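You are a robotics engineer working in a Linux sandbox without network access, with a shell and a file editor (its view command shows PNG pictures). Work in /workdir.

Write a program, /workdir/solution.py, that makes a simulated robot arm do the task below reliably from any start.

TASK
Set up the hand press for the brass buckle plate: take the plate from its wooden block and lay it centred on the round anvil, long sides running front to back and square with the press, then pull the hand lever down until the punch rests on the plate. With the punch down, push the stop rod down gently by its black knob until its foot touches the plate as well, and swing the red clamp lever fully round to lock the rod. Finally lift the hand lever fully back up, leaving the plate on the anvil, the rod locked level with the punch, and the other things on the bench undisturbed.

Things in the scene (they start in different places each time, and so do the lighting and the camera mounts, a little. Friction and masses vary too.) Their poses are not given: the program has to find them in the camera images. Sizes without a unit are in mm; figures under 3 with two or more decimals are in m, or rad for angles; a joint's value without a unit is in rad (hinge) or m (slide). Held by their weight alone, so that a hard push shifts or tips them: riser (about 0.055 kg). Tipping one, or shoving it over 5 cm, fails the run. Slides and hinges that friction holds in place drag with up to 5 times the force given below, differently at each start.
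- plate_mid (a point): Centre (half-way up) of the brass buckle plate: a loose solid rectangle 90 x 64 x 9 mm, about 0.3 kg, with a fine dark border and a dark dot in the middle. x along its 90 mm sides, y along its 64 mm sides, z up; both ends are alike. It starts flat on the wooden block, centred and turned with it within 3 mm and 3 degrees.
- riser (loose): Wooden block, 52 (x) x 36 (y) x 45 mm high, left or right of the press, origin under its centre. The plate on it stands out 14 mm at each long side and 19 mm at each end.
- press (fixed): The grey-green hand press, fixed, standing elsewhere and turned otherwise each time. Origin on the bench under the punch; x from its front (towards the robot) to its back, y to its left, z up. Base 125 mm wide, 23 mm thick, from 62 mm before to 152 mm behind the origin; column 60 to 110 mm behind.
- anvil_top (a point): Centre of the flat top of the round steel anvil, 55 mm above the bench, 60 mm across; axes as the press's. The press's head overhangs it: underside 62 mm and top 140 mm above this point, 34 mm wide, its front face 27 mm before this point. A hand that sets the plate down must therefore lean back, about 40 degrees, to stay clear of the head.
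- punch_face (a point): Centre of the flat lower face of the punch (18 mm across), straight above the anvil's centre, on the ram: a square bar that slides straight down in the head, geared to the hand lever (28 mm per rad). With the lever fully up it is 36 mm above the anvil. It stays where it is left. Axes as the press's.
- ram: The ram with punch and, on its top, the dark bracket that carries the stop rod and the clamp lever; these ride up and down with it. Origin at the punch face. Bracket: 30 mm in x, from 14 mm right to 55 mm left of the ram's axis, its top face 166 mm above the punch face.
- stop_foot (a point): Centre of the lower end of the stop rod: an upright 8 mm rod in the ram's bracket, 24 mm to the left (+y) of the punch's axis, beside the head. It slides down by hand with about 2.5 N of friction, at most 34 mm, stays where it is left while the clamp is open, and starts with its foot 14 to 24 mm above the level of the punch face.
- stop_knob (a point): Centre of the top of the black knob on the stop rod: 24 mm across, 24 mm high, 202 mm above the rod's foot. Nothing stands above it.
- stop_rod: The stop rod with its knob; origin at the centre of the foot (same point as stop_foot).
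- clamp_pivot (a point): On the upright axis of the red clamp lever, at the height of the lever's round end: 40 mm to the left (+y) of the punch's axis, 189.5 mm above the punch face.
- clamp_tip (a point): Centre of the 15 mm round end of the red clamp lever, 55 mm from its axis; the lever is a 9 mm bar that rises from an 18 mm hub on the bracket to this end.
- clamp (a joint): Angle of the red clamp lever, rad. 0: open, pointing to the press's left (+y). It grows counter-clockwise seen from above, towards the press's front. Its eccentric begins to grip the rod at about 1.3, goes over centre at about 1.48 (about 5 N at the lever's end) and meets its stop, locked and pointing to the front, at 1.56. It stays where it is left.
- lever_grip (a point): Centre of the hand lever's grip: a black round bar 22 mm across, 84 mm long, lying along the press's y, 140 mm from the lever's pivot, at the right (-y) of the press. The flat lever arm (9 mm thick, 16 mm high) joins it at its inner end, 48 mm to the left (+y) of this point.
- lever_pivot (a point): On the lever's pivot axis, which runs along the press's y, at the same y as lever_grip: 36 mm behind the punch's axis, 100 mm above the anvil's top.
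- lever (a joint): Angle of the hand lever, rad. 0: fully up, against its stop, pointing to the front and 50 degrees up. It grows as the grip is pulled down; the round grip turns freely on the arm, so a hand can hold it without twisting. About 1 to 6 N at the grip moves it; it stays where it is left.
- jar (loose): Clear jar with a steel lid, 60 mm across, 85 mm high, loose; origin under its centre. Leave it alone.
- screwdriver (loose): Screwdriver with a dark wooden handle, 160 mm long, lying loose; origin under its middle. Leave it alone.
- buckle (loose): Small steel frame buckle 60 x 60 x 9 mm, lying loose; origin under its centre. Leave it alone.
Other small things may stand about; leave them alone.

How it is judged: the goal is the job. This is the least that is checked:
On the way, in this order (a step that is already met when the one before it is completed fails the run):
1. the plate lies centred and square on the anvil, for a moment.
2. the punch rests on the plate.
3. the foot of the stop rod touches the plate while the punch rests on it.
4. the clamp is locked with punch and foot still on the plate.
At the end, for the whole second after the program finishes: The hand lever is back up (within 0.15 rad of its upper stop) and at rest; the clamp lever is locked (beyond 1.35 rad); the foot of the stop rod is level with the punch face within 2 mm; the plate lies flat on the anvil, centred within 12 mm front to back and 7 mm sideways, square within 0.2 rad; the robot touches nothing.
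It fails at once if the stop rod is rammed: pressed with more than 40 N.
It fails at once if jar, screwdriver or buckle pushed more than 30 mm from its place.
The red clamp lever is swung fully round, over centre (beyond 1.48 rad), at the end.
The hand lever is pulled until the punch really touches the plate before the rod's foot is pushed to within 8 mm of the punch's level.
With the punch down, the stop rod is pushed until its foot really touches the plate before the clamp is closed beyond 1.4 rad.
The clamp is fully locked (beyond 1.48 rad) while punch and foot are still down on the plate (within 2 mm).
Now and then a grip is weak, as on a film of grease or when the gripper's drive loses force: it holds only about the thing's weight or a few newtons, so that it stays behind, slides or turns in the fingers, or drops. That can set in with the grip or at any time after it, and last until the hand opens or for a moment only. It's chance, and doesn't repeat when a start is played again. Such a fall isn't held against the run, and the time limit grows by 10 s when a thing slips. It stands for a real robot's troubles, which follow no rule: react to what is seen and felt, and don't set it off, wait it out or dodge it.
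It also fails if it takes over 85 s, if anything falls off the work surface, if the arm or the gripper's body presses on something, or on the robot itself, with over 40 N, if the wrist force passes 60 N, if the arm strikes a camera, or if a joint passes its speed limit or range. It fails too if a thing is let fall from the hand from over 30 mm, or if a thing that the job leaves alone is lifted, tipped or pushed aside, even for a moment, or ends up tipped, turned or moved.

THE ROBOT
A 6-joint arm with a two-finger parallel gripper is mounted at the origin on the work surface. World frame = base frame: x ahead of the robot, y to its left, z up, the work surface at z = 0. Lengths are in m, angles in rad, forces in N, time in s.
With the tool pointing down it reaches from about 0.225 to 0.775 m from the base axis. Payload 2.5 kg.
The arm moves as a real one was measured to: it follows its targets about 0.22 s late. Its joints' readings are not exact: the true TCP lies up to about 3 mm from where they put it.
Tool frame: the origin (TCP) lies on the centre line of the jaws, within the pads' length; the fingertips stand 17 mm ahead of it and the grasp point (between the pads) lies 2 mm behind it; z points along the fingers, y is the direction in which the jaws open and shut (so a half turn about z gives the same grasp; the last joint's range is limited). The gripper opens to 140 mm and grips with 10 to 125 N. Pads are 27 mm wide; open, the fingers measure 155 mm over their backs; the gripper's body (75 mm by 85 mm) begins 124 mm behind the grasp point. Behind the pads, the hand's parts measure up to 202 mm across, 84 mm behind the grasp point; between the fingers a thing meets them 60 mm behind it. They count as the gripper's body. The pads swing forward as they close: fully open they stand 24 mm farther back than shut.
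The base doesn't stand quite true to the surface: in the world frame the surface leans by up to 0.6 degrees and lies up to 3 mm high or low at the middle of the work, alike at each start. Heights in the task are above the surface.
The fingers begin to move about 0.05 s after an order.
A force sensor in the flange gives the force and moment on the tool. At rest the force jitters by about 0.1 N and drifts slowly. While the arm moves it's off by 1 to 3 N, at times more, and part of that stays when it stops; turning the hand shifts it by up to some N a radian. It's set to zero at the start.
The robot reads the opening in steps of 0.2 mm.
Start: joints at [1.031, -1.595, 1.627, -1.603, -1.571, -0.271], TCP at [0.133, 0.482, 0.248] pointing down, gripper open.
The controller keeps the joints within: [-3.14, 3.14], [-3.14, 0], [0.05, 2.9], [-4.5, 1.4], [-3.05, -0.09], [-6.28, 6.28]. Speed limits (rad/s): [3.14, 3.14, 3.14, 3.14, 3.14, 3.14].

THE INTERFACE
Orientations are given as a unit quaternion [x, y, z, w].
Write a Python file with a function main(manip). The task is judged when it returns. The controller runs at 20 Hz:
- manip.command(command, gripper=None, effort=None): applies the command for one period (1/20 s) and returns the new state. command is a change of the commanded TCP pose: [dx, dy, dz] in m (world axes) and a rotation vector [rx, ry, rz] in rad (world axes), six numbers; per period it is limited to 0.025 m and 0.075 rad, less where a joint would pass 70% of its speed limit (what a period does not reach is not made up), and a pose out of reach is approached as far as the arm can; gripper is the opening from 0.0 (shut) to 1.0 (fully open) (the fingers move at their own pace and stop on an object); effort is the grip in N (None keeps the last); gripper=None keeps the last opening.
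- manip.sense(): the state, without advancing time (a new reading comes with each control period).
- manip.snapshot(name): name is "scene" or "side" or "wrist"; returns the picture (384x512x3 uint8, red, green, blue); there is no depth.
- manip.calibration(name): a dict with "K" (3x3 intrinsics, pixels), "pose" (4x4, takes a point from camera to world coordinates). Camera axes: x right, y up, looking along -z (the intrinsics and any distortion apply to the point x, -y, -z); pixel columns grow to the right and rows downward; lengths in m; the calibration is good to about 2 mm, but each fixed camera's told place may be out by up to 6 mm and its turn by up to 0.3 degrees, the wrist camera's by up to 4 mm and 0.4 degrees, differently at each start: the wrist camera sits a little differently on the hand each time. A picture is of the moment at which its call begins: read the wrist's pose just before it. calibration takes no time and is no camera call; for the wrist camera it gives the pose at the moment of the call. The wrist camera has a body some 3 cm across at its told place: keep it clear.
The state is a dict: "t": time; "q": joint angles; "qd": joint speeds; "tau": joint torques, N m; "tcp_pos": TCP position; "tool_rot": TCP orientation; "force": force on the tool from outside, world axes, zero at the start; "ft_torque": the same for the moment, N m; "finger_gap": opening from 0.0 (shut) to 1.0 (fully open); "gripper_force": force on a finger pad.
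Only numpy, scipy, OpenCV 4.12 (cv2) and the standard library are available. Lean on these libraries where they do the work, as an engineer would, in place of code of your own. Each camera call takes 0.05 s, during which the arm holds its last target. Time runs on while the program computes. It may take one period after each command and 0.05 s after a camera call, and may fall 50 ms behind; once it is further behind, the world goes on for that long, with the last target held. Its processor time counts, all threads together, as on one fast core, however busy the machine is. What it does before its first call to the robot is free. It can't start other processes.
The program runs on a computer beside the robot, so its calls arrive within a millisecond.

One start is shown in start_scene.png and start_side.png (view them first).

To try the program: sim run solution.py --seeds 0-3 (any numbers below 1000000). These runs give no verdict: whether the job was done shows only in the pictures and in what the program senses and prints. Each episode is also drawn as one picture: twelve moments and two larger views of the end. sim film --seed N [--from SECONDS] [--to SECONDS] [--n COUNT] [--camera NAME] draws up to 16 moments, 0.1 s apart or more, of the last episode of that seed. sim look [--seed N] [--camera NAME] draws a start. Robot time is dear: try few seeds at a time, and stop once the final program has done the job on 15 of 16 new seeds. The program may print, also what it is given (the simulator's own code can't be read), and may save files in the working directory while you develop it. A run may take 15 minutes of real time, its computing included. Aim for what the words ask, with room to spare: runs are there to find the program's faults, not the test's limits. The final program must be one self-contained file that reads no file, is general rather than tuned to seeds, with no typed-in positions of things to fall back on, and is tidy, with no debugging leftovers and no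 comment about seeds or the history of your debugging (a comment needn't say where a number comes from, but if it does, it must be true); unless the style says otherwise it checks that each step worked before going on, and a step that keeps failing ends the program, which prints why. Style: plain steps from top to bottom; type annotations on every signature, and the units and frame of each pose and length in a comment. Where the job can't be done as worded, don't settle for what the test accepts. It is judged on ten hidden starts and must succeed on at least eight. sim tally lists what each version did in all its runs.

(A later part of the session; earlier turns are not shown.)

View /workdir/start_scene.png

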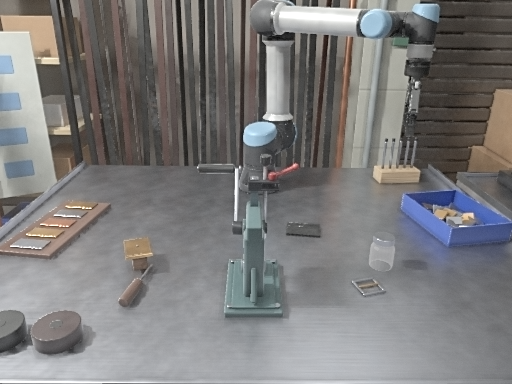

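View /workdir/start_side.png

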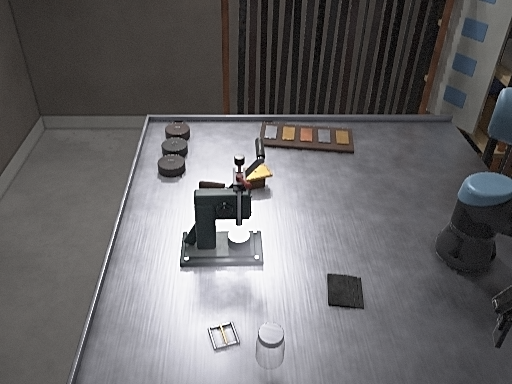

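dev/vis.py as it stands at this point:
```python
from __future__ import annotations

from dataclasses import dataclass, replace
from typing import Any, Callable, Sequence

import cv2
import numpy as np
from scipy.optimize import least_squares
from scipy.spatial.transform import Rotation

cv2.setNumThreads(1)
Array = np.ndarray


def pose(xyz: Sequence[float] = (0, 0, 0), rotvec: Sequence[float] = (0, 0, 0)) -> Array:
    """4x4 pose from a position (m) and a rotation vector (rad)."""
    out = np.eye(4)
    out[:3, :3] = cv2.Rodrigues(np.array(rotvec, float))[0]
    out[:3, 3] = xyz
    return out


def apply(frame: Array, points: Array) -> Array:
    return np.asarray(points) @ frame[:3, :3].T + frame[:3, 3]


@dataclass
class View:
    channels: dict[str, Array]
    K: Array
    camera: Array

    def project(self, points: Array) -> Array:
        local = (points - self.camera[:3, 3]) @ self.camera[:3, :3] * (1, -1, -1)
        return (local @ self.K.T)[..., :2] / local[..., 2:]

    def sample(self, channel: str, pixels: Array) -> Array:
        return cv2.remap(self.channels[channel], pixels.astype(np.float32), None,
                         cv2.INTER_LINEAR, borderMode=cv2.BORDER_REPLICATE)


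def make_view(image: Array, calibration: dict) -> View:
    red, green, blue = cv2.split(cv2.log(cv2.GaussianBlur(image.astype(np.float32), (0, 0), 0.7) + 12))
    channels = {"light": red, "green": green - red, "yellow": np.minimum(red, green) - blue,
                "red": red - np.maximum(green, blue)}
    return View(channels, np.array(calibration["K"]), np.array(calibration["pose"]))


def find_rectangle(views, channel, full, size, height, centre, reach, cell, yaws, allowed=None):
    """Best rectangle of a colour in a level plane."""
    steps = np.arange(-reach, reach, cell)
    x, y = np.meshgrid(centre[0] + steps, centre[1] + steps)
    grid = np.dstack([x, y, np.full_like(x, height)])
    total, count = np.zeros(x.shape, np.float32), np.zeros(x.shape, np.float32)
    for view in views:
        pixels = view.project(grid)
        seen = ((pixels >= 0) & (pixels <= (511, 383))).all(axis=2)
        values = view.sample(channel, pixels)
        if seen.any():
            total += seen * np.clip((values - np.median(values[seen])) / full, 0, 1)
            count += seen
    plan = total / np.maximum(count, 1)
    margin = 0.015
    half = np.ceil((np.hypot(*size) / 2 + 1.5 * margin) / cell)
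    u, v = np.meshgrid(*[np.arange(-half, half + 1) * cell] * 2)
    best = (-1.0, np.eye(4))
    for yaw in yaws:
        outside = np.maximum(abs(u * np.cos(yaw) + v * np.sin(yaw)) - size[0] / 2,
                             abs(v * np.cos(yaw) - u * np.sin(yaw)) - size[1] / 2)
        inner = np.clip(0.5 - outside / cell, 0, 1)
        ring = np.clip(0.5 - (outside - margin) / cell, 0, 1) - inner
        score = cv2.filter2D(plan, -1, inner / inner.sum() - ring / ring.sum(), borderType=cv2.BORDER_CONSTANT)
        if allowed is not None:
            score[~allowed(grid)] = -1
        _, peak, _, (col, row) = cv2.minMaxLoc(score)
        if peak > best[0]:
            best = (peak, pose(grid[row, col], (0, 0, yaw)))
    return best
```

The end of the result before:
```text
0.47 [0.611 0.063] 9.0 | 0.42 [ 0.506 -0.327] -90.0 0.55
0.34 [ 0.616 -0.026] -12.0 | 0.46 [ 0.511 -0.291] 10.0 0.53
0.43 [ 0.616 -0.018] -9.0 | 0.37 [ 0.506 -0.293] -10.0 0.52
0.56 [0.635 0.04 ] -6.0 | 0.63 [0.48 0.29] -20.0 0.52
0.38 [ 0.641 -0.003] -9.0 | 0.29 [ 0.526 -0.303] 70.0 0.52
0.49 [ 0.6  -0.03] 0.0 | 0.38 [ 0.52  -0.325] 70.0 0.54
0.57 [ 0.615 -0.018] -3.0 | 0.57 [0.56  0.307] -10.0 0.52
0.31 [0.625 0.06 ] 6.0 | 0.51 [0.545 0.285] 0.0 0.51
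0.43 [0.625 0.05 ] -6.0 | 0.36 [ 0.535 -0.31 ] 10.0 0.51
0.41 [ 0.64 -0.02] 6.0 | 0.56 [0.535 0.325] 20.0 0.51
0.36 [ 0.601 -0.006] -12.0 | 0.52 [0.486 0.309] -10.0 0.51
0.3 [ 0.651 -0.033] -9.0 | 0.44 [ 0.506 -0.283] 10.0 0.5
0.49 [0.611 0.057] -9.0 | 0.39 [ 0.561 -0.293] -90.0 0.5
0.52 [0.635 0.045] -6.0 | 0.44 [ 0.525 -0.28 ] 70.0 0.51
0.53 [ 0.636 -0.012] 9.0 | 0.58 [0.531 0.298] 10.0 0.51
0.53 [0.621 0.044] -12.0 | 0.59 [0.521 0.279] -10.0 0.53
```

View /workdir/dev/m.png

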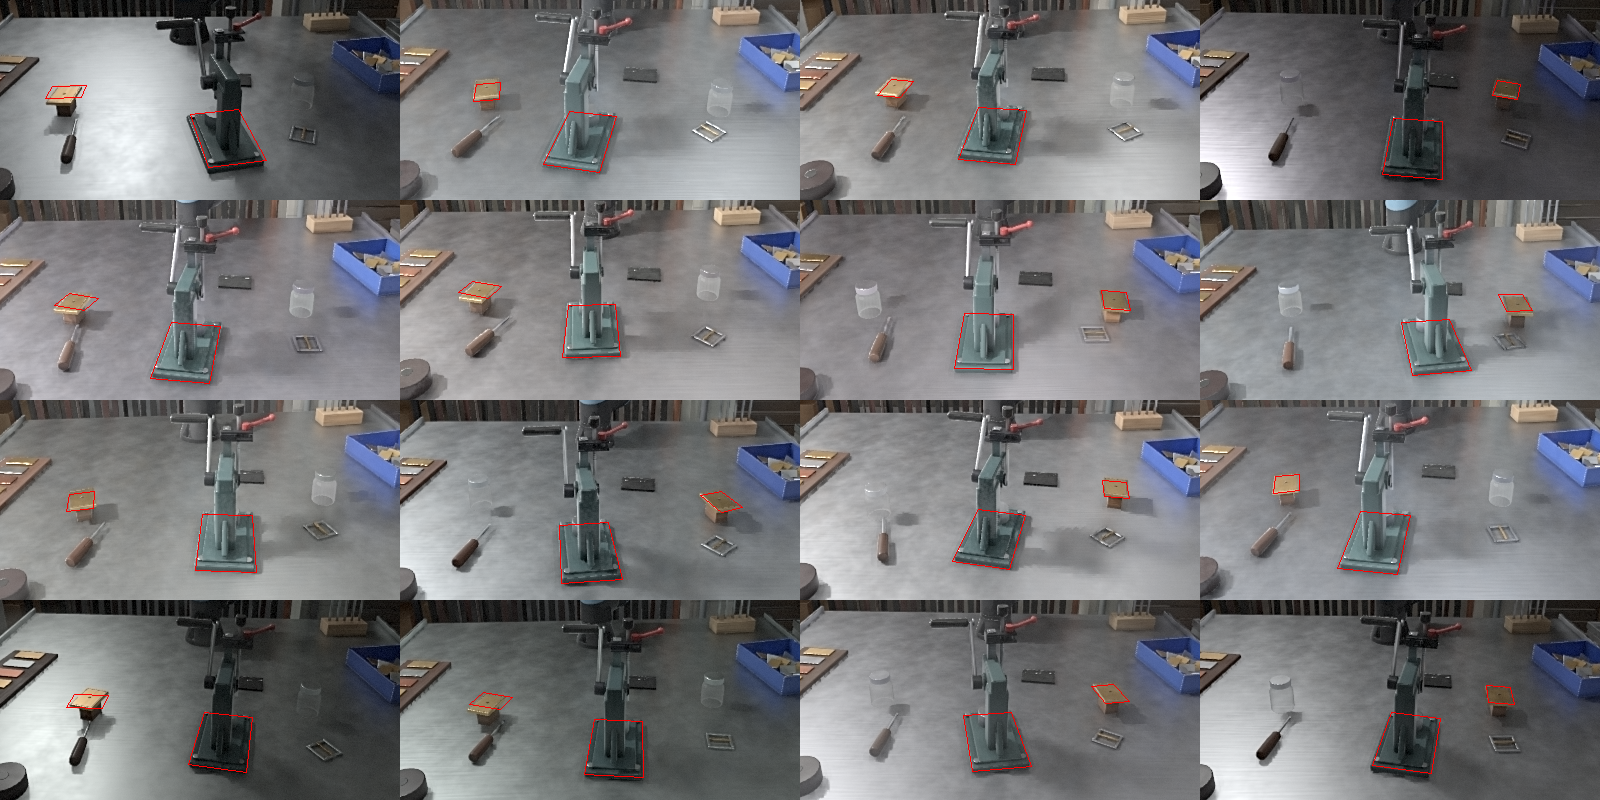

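```bash
cd /workdir; cat >> dev/vis.py <<'E'


@dataclass
class Contour:
    points: Array
    tangents: Array
    channel: str
    kind: str = "step"


def line(start, end, channel="light", kind="step", count=10):
    start, end = np.array(start, float), np.array(end, float)
    return Contour(start + np.linspace(0.1, 0.9, count)[:, None] * (end - start),
                   np.tile((end - start) / np.linalg.norm(end - start), (count, 1)), channel, kind)


def circle(frame, radius, count, channel="light", sense=1):
    a = np.linspace(0, 2 * np.pi, count, endpoint=False)
    return Contour(apply(frame, radius * np.c_[np.cos(a), np.sin(a), 0 * a]),
                   sense * np.c_[-np.sin(a), np.cos(a), 0 * a] @ frame[:3, :3].T, channel)


def match(view, contours, frame, reach):
    """-> model points, pixels, normals, found"""
    out = []
    offsets = np.arange(-reach - 1.5, reach + 1.51, 0.25)
    for c in contours:
        pixels = view.project(apply(frame, c.points))
        along = view.project(apply(frame, c.points + 1e-4 * c.tangents)) - pixels
        along /= np.linalg.norm(along, axis=1, keepdims=True)
        left = np.c_[along[:, 1], -along[:, 0]]
        profile = sum(view.sample(c.channel, (pixels + k * along)[:, None] + offsets[:, None] * left[:, None])
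                      for k in (-1, 0, 1)) / 3
        if c.kind == "dark line":
            response = (profile[:, 12:] + profile[:, :-12]) / 2 - profile[:, 6:-6]
        else:
            response = profile[:, 9:-3] - profile[:, 3:-9]
            if c.kind == "either": response = abs(response)
        best = response.argmax(axis=1)
        found = ((response.max(axis=1) > 0.04) & (best > 0) & (best < response.shape[1] - 1)
                 & ((pixels > 4) & (pixels < (507, 379))).all(axis=1))
        out.append((c.points, pixels + offsets[6:-6][best, None] * left, left, found))
    return [np.concatenate(part) for part in zip(*out)]
E
cat > dev/t2.py <<'E'
import sys; sys.path.insert(0,'dev')
from vis import *
import pickle,glob,time
np.set_printoptions(precision=2,suppress=True,linewidth=150)
fs=sorted(glob.glob('dev/p1_*.pkl'))+sorted(glob.glob('dev/p0_*.pkl')); ims=[]
for f in fs[:6]:
    sh=pickle.load(open(f,'rb'))[0]; im=sh[2][2][:,:,::-1]
    ims.append(cv2.resize(np.hstack([im[205:320,60:150],im[205:320,360:450]]),None,fx=3,fy=3,interpolation=cv2.INTER_CUBIC))
cv2.imwrite('dev/m.png',np.vstack([np.hstack(ims[i:i+3]) for i in range(0,6,3)]))
sh=pickle.load(open(fs[0],'rb'))[0];sh2=pickle.load(open(fs[1],'rb'))[0]
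cv2.imwrite('dev/m1.png',cv2.resize(np.hstack([sh[8][2][205:345,240:380,::-1],sh2[8][2][205:345,210:350,::-1]]),None,fx=5,fy=5,interpolation=cv2.INTER_CUBIC))
E
python3 dev/t2.py
```

View /workdir/dev/m.png

View /workdir/dev/m1.png

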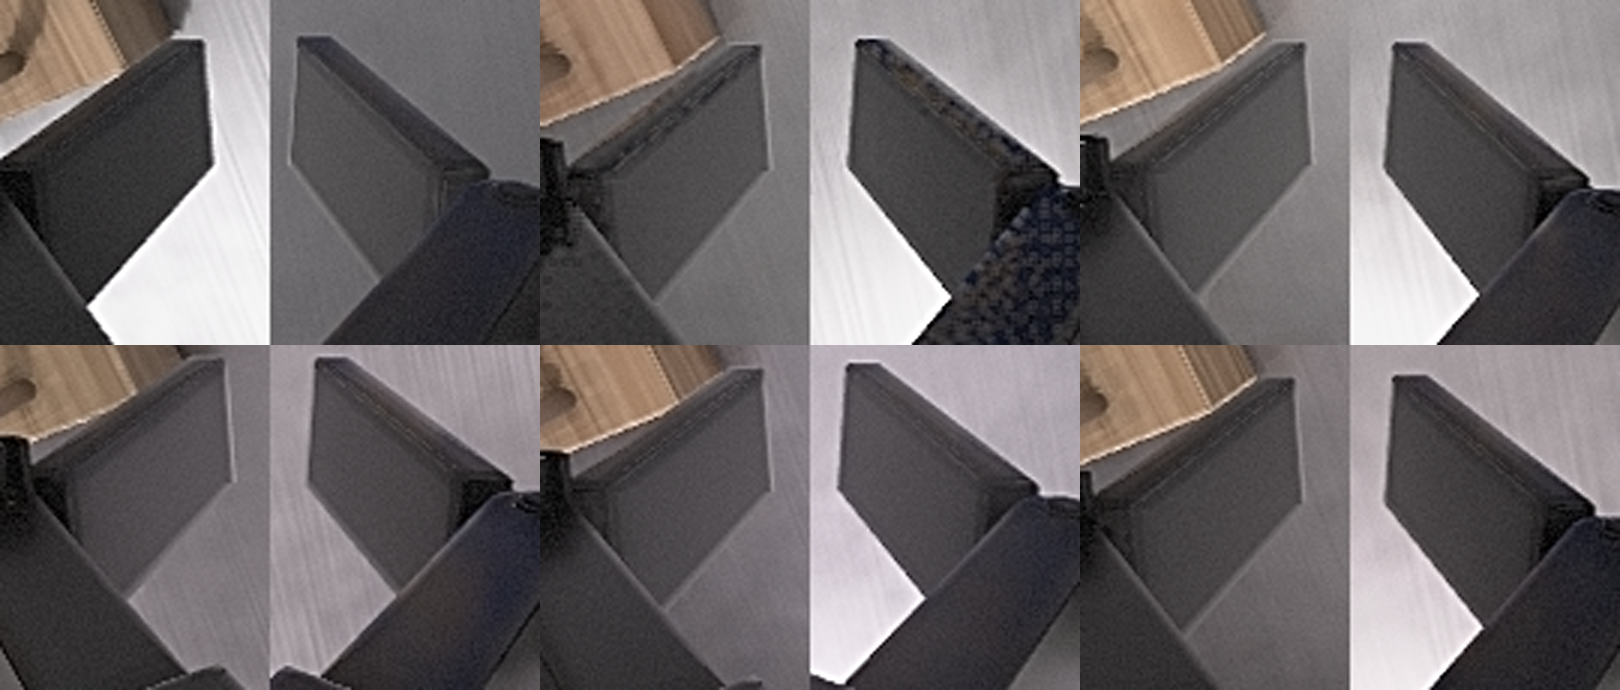

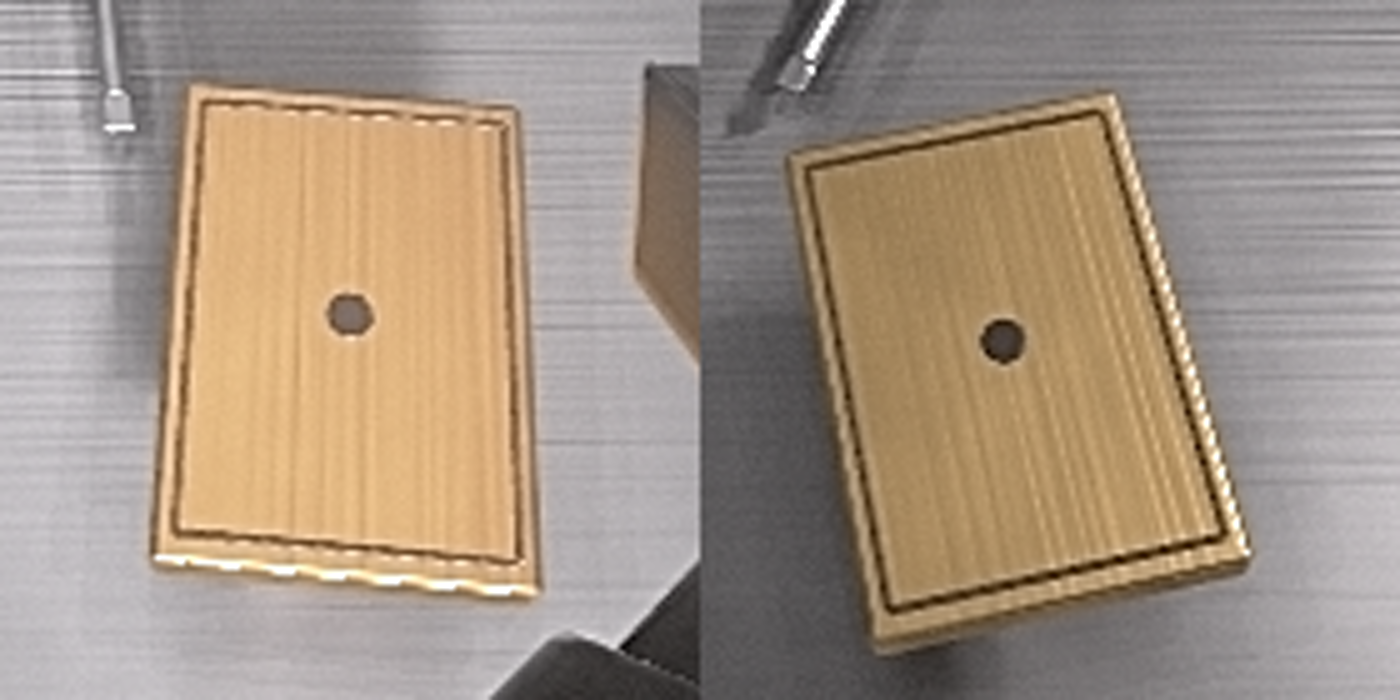

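```bash
cd /workdir; cat >> dev/vis.py <<'E'


def fit_pose(views, contours, guess, spread, reaches=(4, 2.5, 2)):
    spread = np.asarray(spread, float)
    change = np.zeros(6)
    def placed(c): return guess @ pose(c[:3] * spread[:3], c[3:] * spread[3:])
    for reach in reaches:
        matches = [match(view, contours, placed(change), reach) for view in views]
        def misses(c):
            frame = placed(c)
            return np.concatenate([((view.project(apply(frame, p[ok])) - px[ok]) * n[ok]).sum(axis=1)
                                   for view, (p, px, n, ok) in zip(views, matches)])
        def cost(c):
            miss = misses(c)
            return np.r_[miss / (0.5 + miss ** 2) ** 0.4, 1.5 * c]
        change = least_squares(cost, change, method="lm", xtol=1e-3, ftol=1e-3).x
    return placed(change), np.sum(abs(misses(change)) < 1) / sum(len(m[0]) for m in matches)


def search_pose(view, contours, candidates):
    points = np.concatenate([c.points for c in contours])
    pixels = view.project(points @ candidates[:, :3, :3].transpose(0, 2, 1) + candidates[:, None, :3, 3])
    middle = candidates[len(candidates) // 2]
    score, first = np.zeros(len(candidates)), 0
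    for c in contours:
        along = view.project(apply(middle, c.points + 1e-4 * c.tangents)) - view.project(apply(middle, c.points))
        left = along[:, ::-1] * (1, -1) / np.linalg.norm(along, axis=1, keepdims=True)
        here = pixels[:, first:first + len(left)]
        first += len(left)
        a, b = view.sample(c.channel, here + 2 * left), view.sample(c.channel, here - 2 * left)
        response = (a + b) / 2 - view.sample(c.channel, here) if c.kind == "dark line" else a - b
        score += np.tanh(response / 0.15).sum(axis=1)
    return candidates[score.argmax()]


def offsets(xs=(0,), ys=(0,), zs=(0,), pitches=(0,), yaws=(0,)):
    grid = np.stack(np.meshgrid(xs, ys, zs, pitches, yaws), axis=-1).reshape(-1, 5)
    out = np.tile(np.eye(4), (len(grid), 1, 1))
    out[:, :3, :3] = Rotation.from_euler("yz", grid[:, 3:]).as_matrix()
    out[:, :3, 3] = grid[:, :3]
    return out

def pads(h=.0135,yi=.07,yo=.0775,z=-.007,ho=None,slope=0):
    out=[]
    for s in (1,-1):
        c=[(h,s*(yo+slope),z-.04),(h,s*yo,z),(h,s*yi,z),(-h,s*yi,z),(-h,s*(yi+slope),z-.04)][::s]
        out+=[line(a,b,count=n) for a,b,n in zip(c,c[1:],(10,5,12,10)[::s])]
    return out
def draw(im,view,contours,frame,k=1):
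    for c in contours:
        for p in view.project(apply(frame,c.points)): cv2.circle(im,(int((p[0]+.5)*k),int((p[1]+.5)*k)),1,(0,0,255),-1)
def tool(s): return pose(s['tcp_pos'],Rotation.from_quat(s['tool_rot']).as_rotvec())
E
cat > dev/t2.py <<'E'
import sys; sys.path.insert(0,'dev')
from vis import *
import pickle,glob,time
np.set_printoptions(precision=2,suppress=True,linewidth=150)
fs=sorted(glob.glob('dev/p1_*.pkl'))+sorted(glob.glob('dev/p0_*.pkl')); ims=[]
V=[]
for f in fs:
    s=pickle.load(open(f,'rb'))[0][2]; v=make_view(s[2],s[1]); v.camera=np.linalg.inv(tool(s[3]))@v.camera; V.append((v,s[2]))
def run(g,show=False):
    C=pads(*g); out=[]
    for v,im in V:
        inv=np.linalg.inv(v.camera)
        Cc=[replace(c,points=apply(inv,c.points),tangents=c.tangents@inv[:3,:3].T) for c in C]
        r=np.arange(-.008,.0081,.001)
        T=search_pose(v,Cc,v.camera@offsets(r,r))
        T,q=fit_pose([v],Cc,T,[.003]*3+[.004]*3)
        d=inv@T; out.append((T@inv,q))
        if show:
            print(d[:3,3]*1e3,Rotation.from_matrix(d[:3,:3]).as_rotvec()*1e3,round(q,2))
            i=cv2.resize(im[:,:,::-1],None,fx=3,fy=3); draw(i,v,Cc,T,3); ims.append(np.hstack([i[615:960,180:450],i[615:960,1080:1350]]))
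    return out
g=np.array([.0135,.07,.0775,-.007,0,0])
for it in range(4):
    out=run(g); M=[match(v,pads(*g),T,2) for (v,_),(T,q) in zip(V,out)]
    def res(x):
        P=np.concatenate([c.points for c in pads(x[0],.07,x[1],-.007,0,x[2])]); r=[]
        for k,((v,_),(T,q),(p,px,n,ok)) in enumerate(zip(V,out,M)):
            d=x[3+6*k:9+6*k]; F=v.camera@pose(d[:3],d[3:])@np.linalg.inv(v.camera)@T
            e=np.linalg.inv(v.camera)@F@v.camera
            r+=[((v.project(apply(F,P))-px)*n).sum(1)*ok, Rotation.from_matrix(e[:3,:3]).as_rotvec()/.004*.5]
        return np.concatenate(r)
    o=least_squares(res,np.r_[g[0],g[2],g[5],np.zeros(96)],loss='soft_l1',f_scale=.5,x_scale=1e-3,max_nfev=8); g[[0,2,5]]=o.x[:3]; print(g*1e3,np.median(abs(o.fun)))
run(g,True)
cv2.imwrite('dev/m.png',np.vstack([np.hstack(ims[i:i+3]) for i in range(0,6,3)]))
E
python3 dev/t2.py
```

View /workdir/dev/m.png

```text
[13.11 70.   77.41 -7.    0.    0.07] 0.0
[13.04 70.   77.29 -7.    0.   -0.01] 0.0
[13.07 70.   77.16 -7.    0.   -0.2 ] 0.0
[13.06 70.   76.98 -7.    0.   -0.25] 0.0
[-0.84 -7.44 -0.44] [ 0.11  0.28 -0.05] 0.36
[ 4.04 -6.29 -1.73] [0.25 0.08 0.29] 0.38
[ 2.48 -8.52 -0.18] [ 0.03 -0.34 -0.65] 0.43
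[-1.15 -1.76 -1.69] [ 0.6   0.31 -0.23] 0.27
[ 1.97 -4.16 -1.49] [-0.18  1.28  3.38] 0.42
[-1.94 -5.4   0.07] [ 0.25 -0.36 -0.1 ] 0.3
[ 3.87 -5.84  0.69] [ 0.4  -0.16 -1.14] 0.39
[ 0.79 -6.02  1.82] [0.03 0.76 0.06] 0.34
[ 1.45 -5.61  0.41] [ 0.   -0.03 -0.25] 0.35
[-7.25  1.24  0.16] [-0.13 -0.4   0.3 ] 0.12
[ 3.16 -8.74 -0.49] [-0.23 -0.03 -0.69] 0.41
[-0.82 -7.64 -1.67] [0.37 0.21 0.01] 0.41
[-3.2  -7.15 -0.47] [ 0.35 -0.31 -0.19] 0.23
[ 5.22 -4.11 -0.34] [ 0.32 -0.25 -0.3 ] 0.31
[ 3.   -7.13 -0.67] [-0.09 -0.09 -0.12] 0.22
[-4.62 -6.53  0.17] [ 0.19 -0.23 -0.03] 0.32
```

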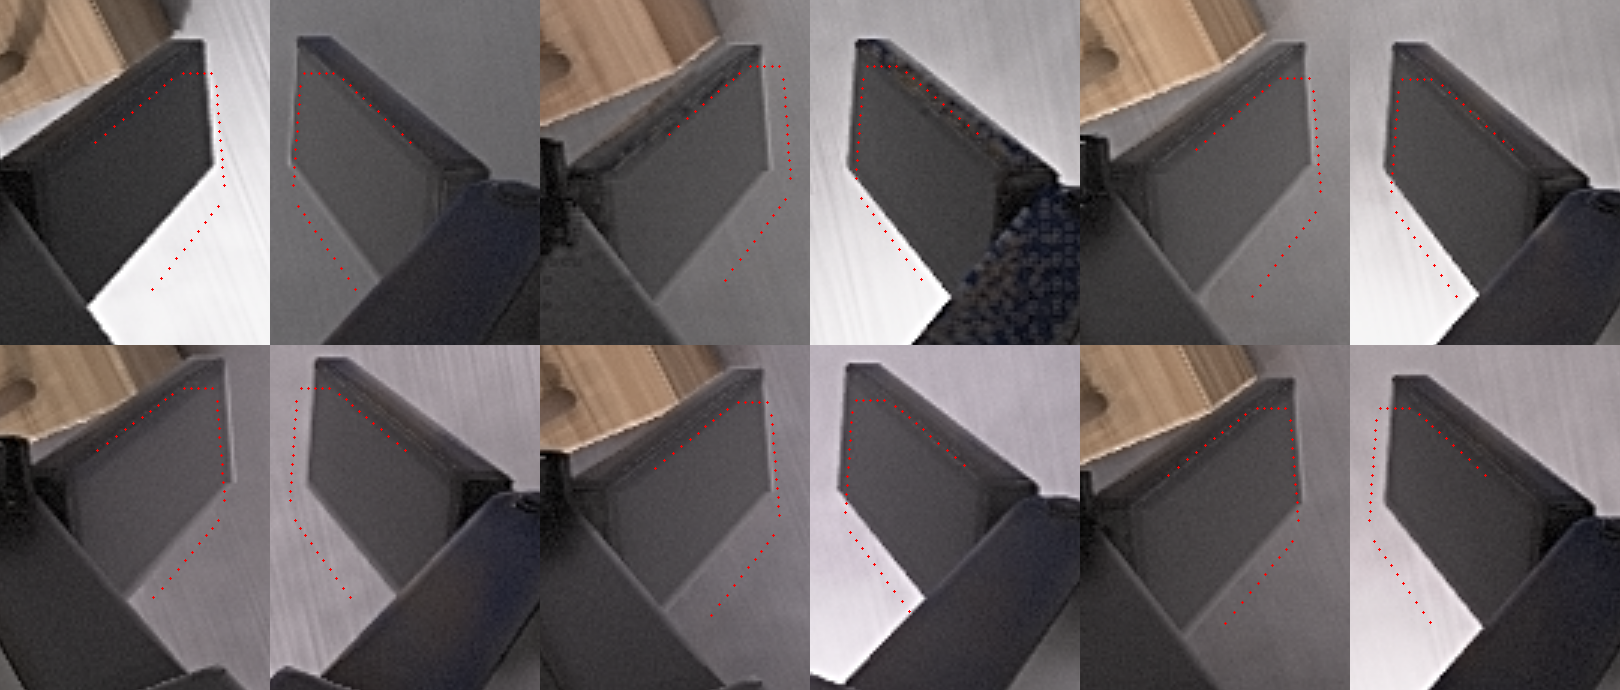

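```bash
cd /workdir; sed -i 's/z-.04)\]\[::s\]/z-.04)][::-s]/; s/(10,5,12,10)\[::s\]/(10,5,12,10)[::-s]/' dev/vis.py; python3 dev/t2.py
```

View /workdir/dev/m.png

```text
[12.99 70.   76.65 -7.    0.    0.11] 0.07453459190276995
[12.85 70.   76.35 -7.    0.    0.14] 0.14084533227772467
[12.75 70.   76.35 -7.    0.    0.18] 0.18952399484132781
[12.73 70.   76.36 -7.    0.    0.18] 0.2053414845935386
[-2.08 -0.24  2.66] [0.07 0.74 2.89] 1.0
[ 0.92 -0.77  3.17] [ 0.26 -0.23  0.88] 0.77
[ 0.49 -1.02  1.27] [ 0.11 -2.   -4.1 ] 0.85
[0.86 4.46 1.83] [ 0.04 -1.36 -0.52] 0.78
[-0.07  3.14 -0.19] [ 0.64 -0.58  1.1 ] 0.82
[-0.23  1.44  4.3 ] [-0.4  -1.15 -0.24] 0.88
[1.14 0.68 5.07] [-0.58 -0.22  1.76] 0.99
[-1.32  0.23  2.85] [-0.2  -1.58 -2.29] 0.81
[-0.93  0.95  3.25] [-0.21 -0.59  2.73] 0.96
[1.63 1.69 3.2 ] [ 0.27 -1.31 -2.07] 0.88
[ 1.5  -1.37  0.22] [ 0.2  -1.22 -0.74] 0.92
[-2.79 -0.12  0.05] [ 0.05 -0.75  1.82] 0.93
[-0.34  1.69  4.63] [-0.01 -0.38 -0.09] 0.84
[2.06 0.99 3.9 ] [-0.12 -1.69 -1.57] 0.86
[ 0.67 -0.04  2.34] [-0.64 -0.68  0.93] 0.85
[-3.59  0.99  4.71] [-0.41  0.38  2.32] 0.99
```

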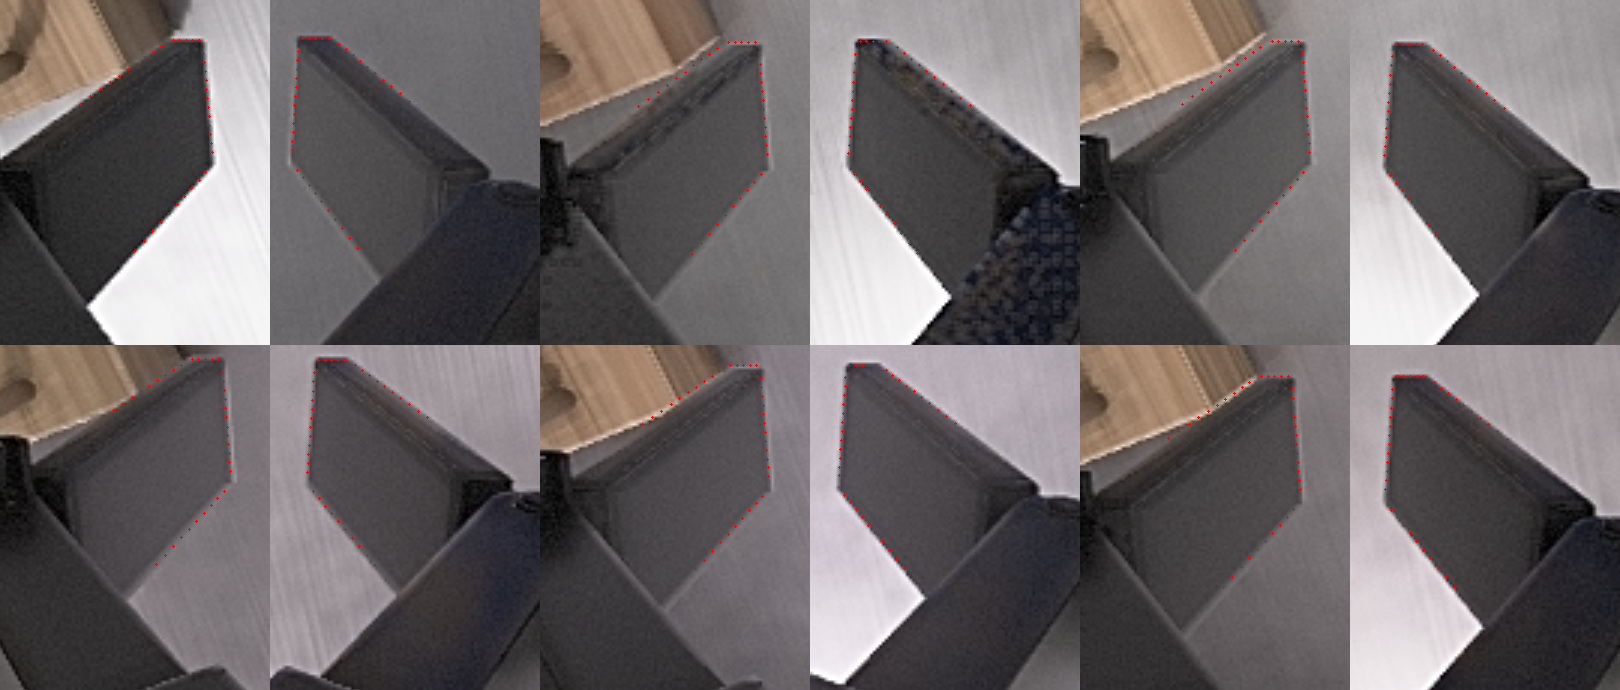

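```bash
cd /workdir; python3 - <<'E'
s=open('dev/vis.py').read()
a=s.index("    red, green, blue ="); b=s.index("    return View(")
s=s[:a]+'''    smooth = cv2.GaussianBlur(image.astype(np.float32), (0, 0), 0.7) + 12
    red, green, blue = cv2.split(cv2.log(smooth))
    channels = {"light": smooth[..., 0] / cv2.blur(smooth[..., 0], (41, 41)), "green": green - red,
                "yellow": np.minimum(red, green) - blue, "red": red - np.maximum(green, blue)}
'''+s[b:]
s+='''
def press_model(bx=-.045,by=.0507,bz=.0205,bb=.1357,br=.0058,ar=.03,sx=-.0313,s1=.181,s2=.130,sr=.0028,w=.0625):
    front=(0,-np.pi/2,0)
    return [circle(pose((0,0,.055)),ar,36),
        *[circle(pose((x,y,bz)),br,12) for x in (bx,bb) for y in (by,-by)],
        *[circle(pose((sx,0,z),front),sr,10) for z in (s1,s2)],
        line((-.062,w,0),(-.062,-w,0),'green')]
def plate_model(a=.0413,b=.0283,r=.004):
    c=np.array([(a,b,.0045),(-a,b,.0045),(-a,-b,.0045),(a,-b,.0045)])
    return [circle(pose((0,0,.0045)),r,12,sense=-1)]+[line(c[i-1],c[i],kind='dark line',count=14) for i in range(4)]
def mount(views,tools,z=-.009):
    vs=[replace(v,camera=np.eye(4)) for v in views]; inv=np.linalg.inv(views[0].camera)@tools[0]
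    Cc=[replace(c,points=apply(inv,c.points),tangents=c.tangents@inv[:3,:3].T) for c in pads(.013,.07,.0765,z)]
    r=np.arange(-.007,.0071,.001)
    T=search_pose(vs[0],Cc,offsets(r,r)); T,q=fit_pose(vs,Cc,T,[.003]*3+[.004]*3)
    return np.linalg.inv(T),q
'''
open('dev/vis.py','w').write(s)
E
python3 dev/t2.py | head -20
cat > dev/t3.py <<'E'
import sys; sys.path.insert(0,'dev')
from vis import *
import pickle,glob,time
np.set_printoptions(precision=2,suppress=True,linewidth=150)
def pr(T): return np.r_[T[:3,3]*1e3,Rotation.from_matrix(T[:3,:3]).as_euler('xyz',degrees=True)]
ims=[];D=[]
for f,g in zip(sorted(glob.glob('dev/p1_*.pkl')),[pose((.611,.063,0),(0,0,.157)),pose((.616,-.026,0),(0,0,-.21))]):
    sh=pickle.load(open(f,'rb'))[0]; V={i:make_view(sh[i][2],sh[i][1]) for i in range(2,9)}
    for i in (2,3,4,5,8): M,q=mount([V[i]],[tool(sh[i][3])]); print('mount',pr(M),q)
    M,q=mount([V[i] for i in (5,4,3,8)],[tool(sh[5][3])])
    for v in V.values(): v.camera=v.camera@M
    C=press_model(); r=np.arange(-.02,.0201,.002); t=time.process_time()
    T=search_pose(V[5],C,g@offsets(r,r,yaws=np.radians(np.arange(-8,9,2)))); print(pr(T),time.process_time()-t)
    sp=[.02,.02,.005,.005,.005,.1]
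    T,q=fit_pose([V[i] for i in (4,5,6,7)],C,T,sp);print(pr(T),q,time.process_time()-t); D.append(([V[i] for i in (4,5,6,7)],T))
    for i in (4,5,6,7):
        T1,q=fit_pose([V[i]],C,T,sp); print(i,pr(T1),q)
        im=cv2.resize(sh[i][2][:,:,::-1],None,fx=2,fy=2); draw(im,V[i],C,T,2); u,w=V[i].project(apply(T,[.02,0,.06])).astype(int)*2; u=max(u,200); w=max(w,230); ims.append(im[w-230:w+230,u-200:u+200])
    s,P=find_rectangle([V[8]],'yellow',.4,(.09,.064),.054,(.51,-.31),.09,.002,np.radians(np.arange(-90,90,4)))
    P=P@pose((0,0,-.0045)); print(s,pr(P))
    for a in (.041,.0415):
        P1,q=fit_pose([V[8]],plate_model(a,a-.013),P,sp); print(pr(P1),q)
    c=np.array([(.045,.032,.0045),(-.045,.032,.0045),(-.045,-.032,.0045),(.045,-.032,.0045)])
    P1,q=fit_pose([V[8]],[line(c[i-1],c[i],'yellow') for i in range(4)],P,sp); print('outline',pr(P1),q)
cv2.imwrite('dev/m.png',np.vstack([np.hstack(ims[i:i+4]) for i in (0,4)]))
g=np.array([-.045,.0507,.0205,.1357,.0058,.03,-.0313,.181,.130,.0028])
for it in range(3):
    M=[[match(v,press_model(*g),T,2) for v in vs] for vs,T in D]
    def res(x):
        P=np.concatenate([c.points for c in press_model(*x[:10])])
        return np.concatenate([((v.project(apply(T@pose(x[10+6*k:13+6*k],x[13+6*k:16+6*k]),P))-px)*n).sum(1)*ok for k,(vs,T) in enumerate(D) for v,(p,px,n,ok) in zip(vs,M[k])])
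    o=least_squares(res,np.r_[g,np.zeros(12)],loss='cauchy',f_scale=.5,x_scale=1e-3); g=o.x[:10]; D=[(vs,T@pose(o.x[10+6*k:13+6*k],o.x[13+6*k:16+6*k])) for k,(vs,T) in enumerate(D)];print(g*1e3,[pr(T) for _,T in D])
E
python3 dev/t3.py
```

View /workdir/dev/m.png

```text
[13.06 70.   76.7  -7.    0.    0.06] 0.09476798061622663
[12.92 70.   76.51 -7.    0.    0.1 ] 0.13461020919380992
[12.84 70.   76.51 -7.    0.    0.16] 0.18232012353463495
[12.84 70.   76.56 -7.    0.    0.15] 0.18789175614710515
[-2.06 -0.26  2.3 ] [-0.02  0.59  2.7 ] 1.0
[ 0.89 -0.71  2.83] [ 0.2  -0.09  0.7 ] 0.8
[ 0.44 -1.01  0.96] [ 0.43 -2.13 -4.9 ] 0.82
[0.82 4.39 1.63] [ 0.15 -1.44 -0.57] 0.78
[-0.1   3.11 -0.47] [ 0.69 -0.66  0.28] 0.82
[-0.26  1.42  3.97] [-0.18 -1.07 -0.73] 0.88
[1.06 0.7  4.73] [-0.68 -0.21  2.29] 0.95
[-1.32  0.18  2.54] [-0.15 -1.43 -1.71] 0.92
[-0.94  0.9   2.92] [-0.33 -0.48  3.09] 0.95
[1.63 1.63 2.86] [ 0.37 -1.28 -2.34] 0.89
[ 1.48 -1.44 -0.04] [ 0.2  -1.16 -0.67] 0.88
[-2.84 -0.17 -0.25] [ 0.06 -0.77  2.  ] 0.95
[-0.29  1.7   4.24] [-0.13 -0.31 -0.32] 0.85
[2.08 0.94 3.65] [ 0.17 -1.5  -0.9 ] 0.85
[ 0.68 -0.12  2.13] [-0.51 -0.66  0.49] 0.85
[-3.66  0.98  4.42] [-0.42  0.39  2.74] 0.96
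mount [ 2.25 -0.09 -0.44  0.01  0.01 -0.11] 0.8648648648648649
mount [ 2.57  0.16 -0.43  0.   -0.02 -0.2 ] 0.8513513513513513
mount [ 2.59  0.39 -0.13 -0.01 -0.02 -0.15] 0.9054054054054054
mount [ 2.43  0.07 -0.35  0.03 -0.05 -0.18] 0.9054054054054054
mount [ 2.44  0.12 -0.82  0.01 -0.02 -0.14] 0.8513513513513513
[616.2   55.72   0.     0.     0.    11.  ] 0.3494989049999999
[614.83  55.32   1.3   -0.08   0.33  11.42] 0.581140350877193 0.42896218099999994
4 [615.27  55.03   0.19   0.     0.46  11.92] 0.6666666666666666
5 [616.5   55.74  -0.26  -0.05   0.32  11.35] 0.7017543859649122
6 [614.39  54.92   1.96  -0.09   0.44  11.42] 0.49122807017543857
7 [614.09  54.98   1.2   -0.14   0.35  11.48] 0.6403508771929824
0.7016557455062866 [ 518.  -330.    49.5    0.     0.    -6. ]
[ 519.62 -331.45   48.55   -0.03    0.09   -5.07] 0.9705882352941176
[ 520.7  -331.8    45.82   -0.03    0.12   -5.35] 1.0
outline [ 520.53 -330.44   47.42    0.01    0.     -5.21] 0.75
mount [-1.05  0.13 -0.96 -0.01 -0.02  0.06] 0.8648648648648649
mount [-1.13  0.38 -1.23  0.05  0.    0.03] 0.7297297297297297
mount [-1.11  0.7  -0.7   0.   -0.07 -0.35] 0.8783783783783784
mount [-0.86  1.19 -0.64 -0.    0.   -0.03] 0.581081081081081
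mount [-1.24  0.76 -0.81  0.02 -0.09 -0.27] 0.972972972972973
[625.78 -28.08   0.     0.     0.   -12.03] 0.08180025299999993
[622.72 -26.88   1.49  -0.19   0.28 -11.93] 0.5964912280701754 0.1680036789999999
4 [624.26 -28.06  -0.44  -0.13   0.39 -11.78] 0.7456140350877193
5 [622.03 -27.06   2.15  -0.25   0.32 -11.98] 0.631578947368421
6 [622.76 -26.96   1.76  -0.2    0.31 -12.06] 0.5263157894736842
7 [622.5  -25.57   0.39  -0.27   0.21 -12.06] 0.7192982456140351
0.7763766050338745 [ 514.  -292.    49.5    0.     0.    10. ]
[ 515.56 -292.39   48.02   -0.02    0.08   11.73] 0.7941176470588235
[ 516.62 -292.74   45.35   -0.03    0.11   11.5 ] 1.0
outline [ 515.23 -291.62   41.82    0.01    0.05   11.53] 1.0
[-45.53  50.42  22.24 133.43   6.67  29.31 -31.2  183.25 132.47   3.28] [array([615.57,  55.18,   0.53,  -0.17,  -0.01,  11.51]), array([623.09, -27.22,   1.06,  -0.36,  -0.19, -11.86])]
[-45.59  50.36  22.41 133.03   6.79  29.28 -31.39 183.81 133.11   3.49] [array([615.73,  55.21,   0.45,  -0.13,  -0.08,  11.55]), array([623.23, -27.28,   1.08,  -0.34,  -0.34, -11.87])]
[-45.56  50.38  22.44 132.93   6.8   29.27 -31.21 183.74 133.03   3.48] [array([615.75,  55.23,   0.42,  -0.12,  -0.09,  11.56]), array([623.22, -27.31,   1.09,  -0.35,  -0.37, -11.86])]
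```

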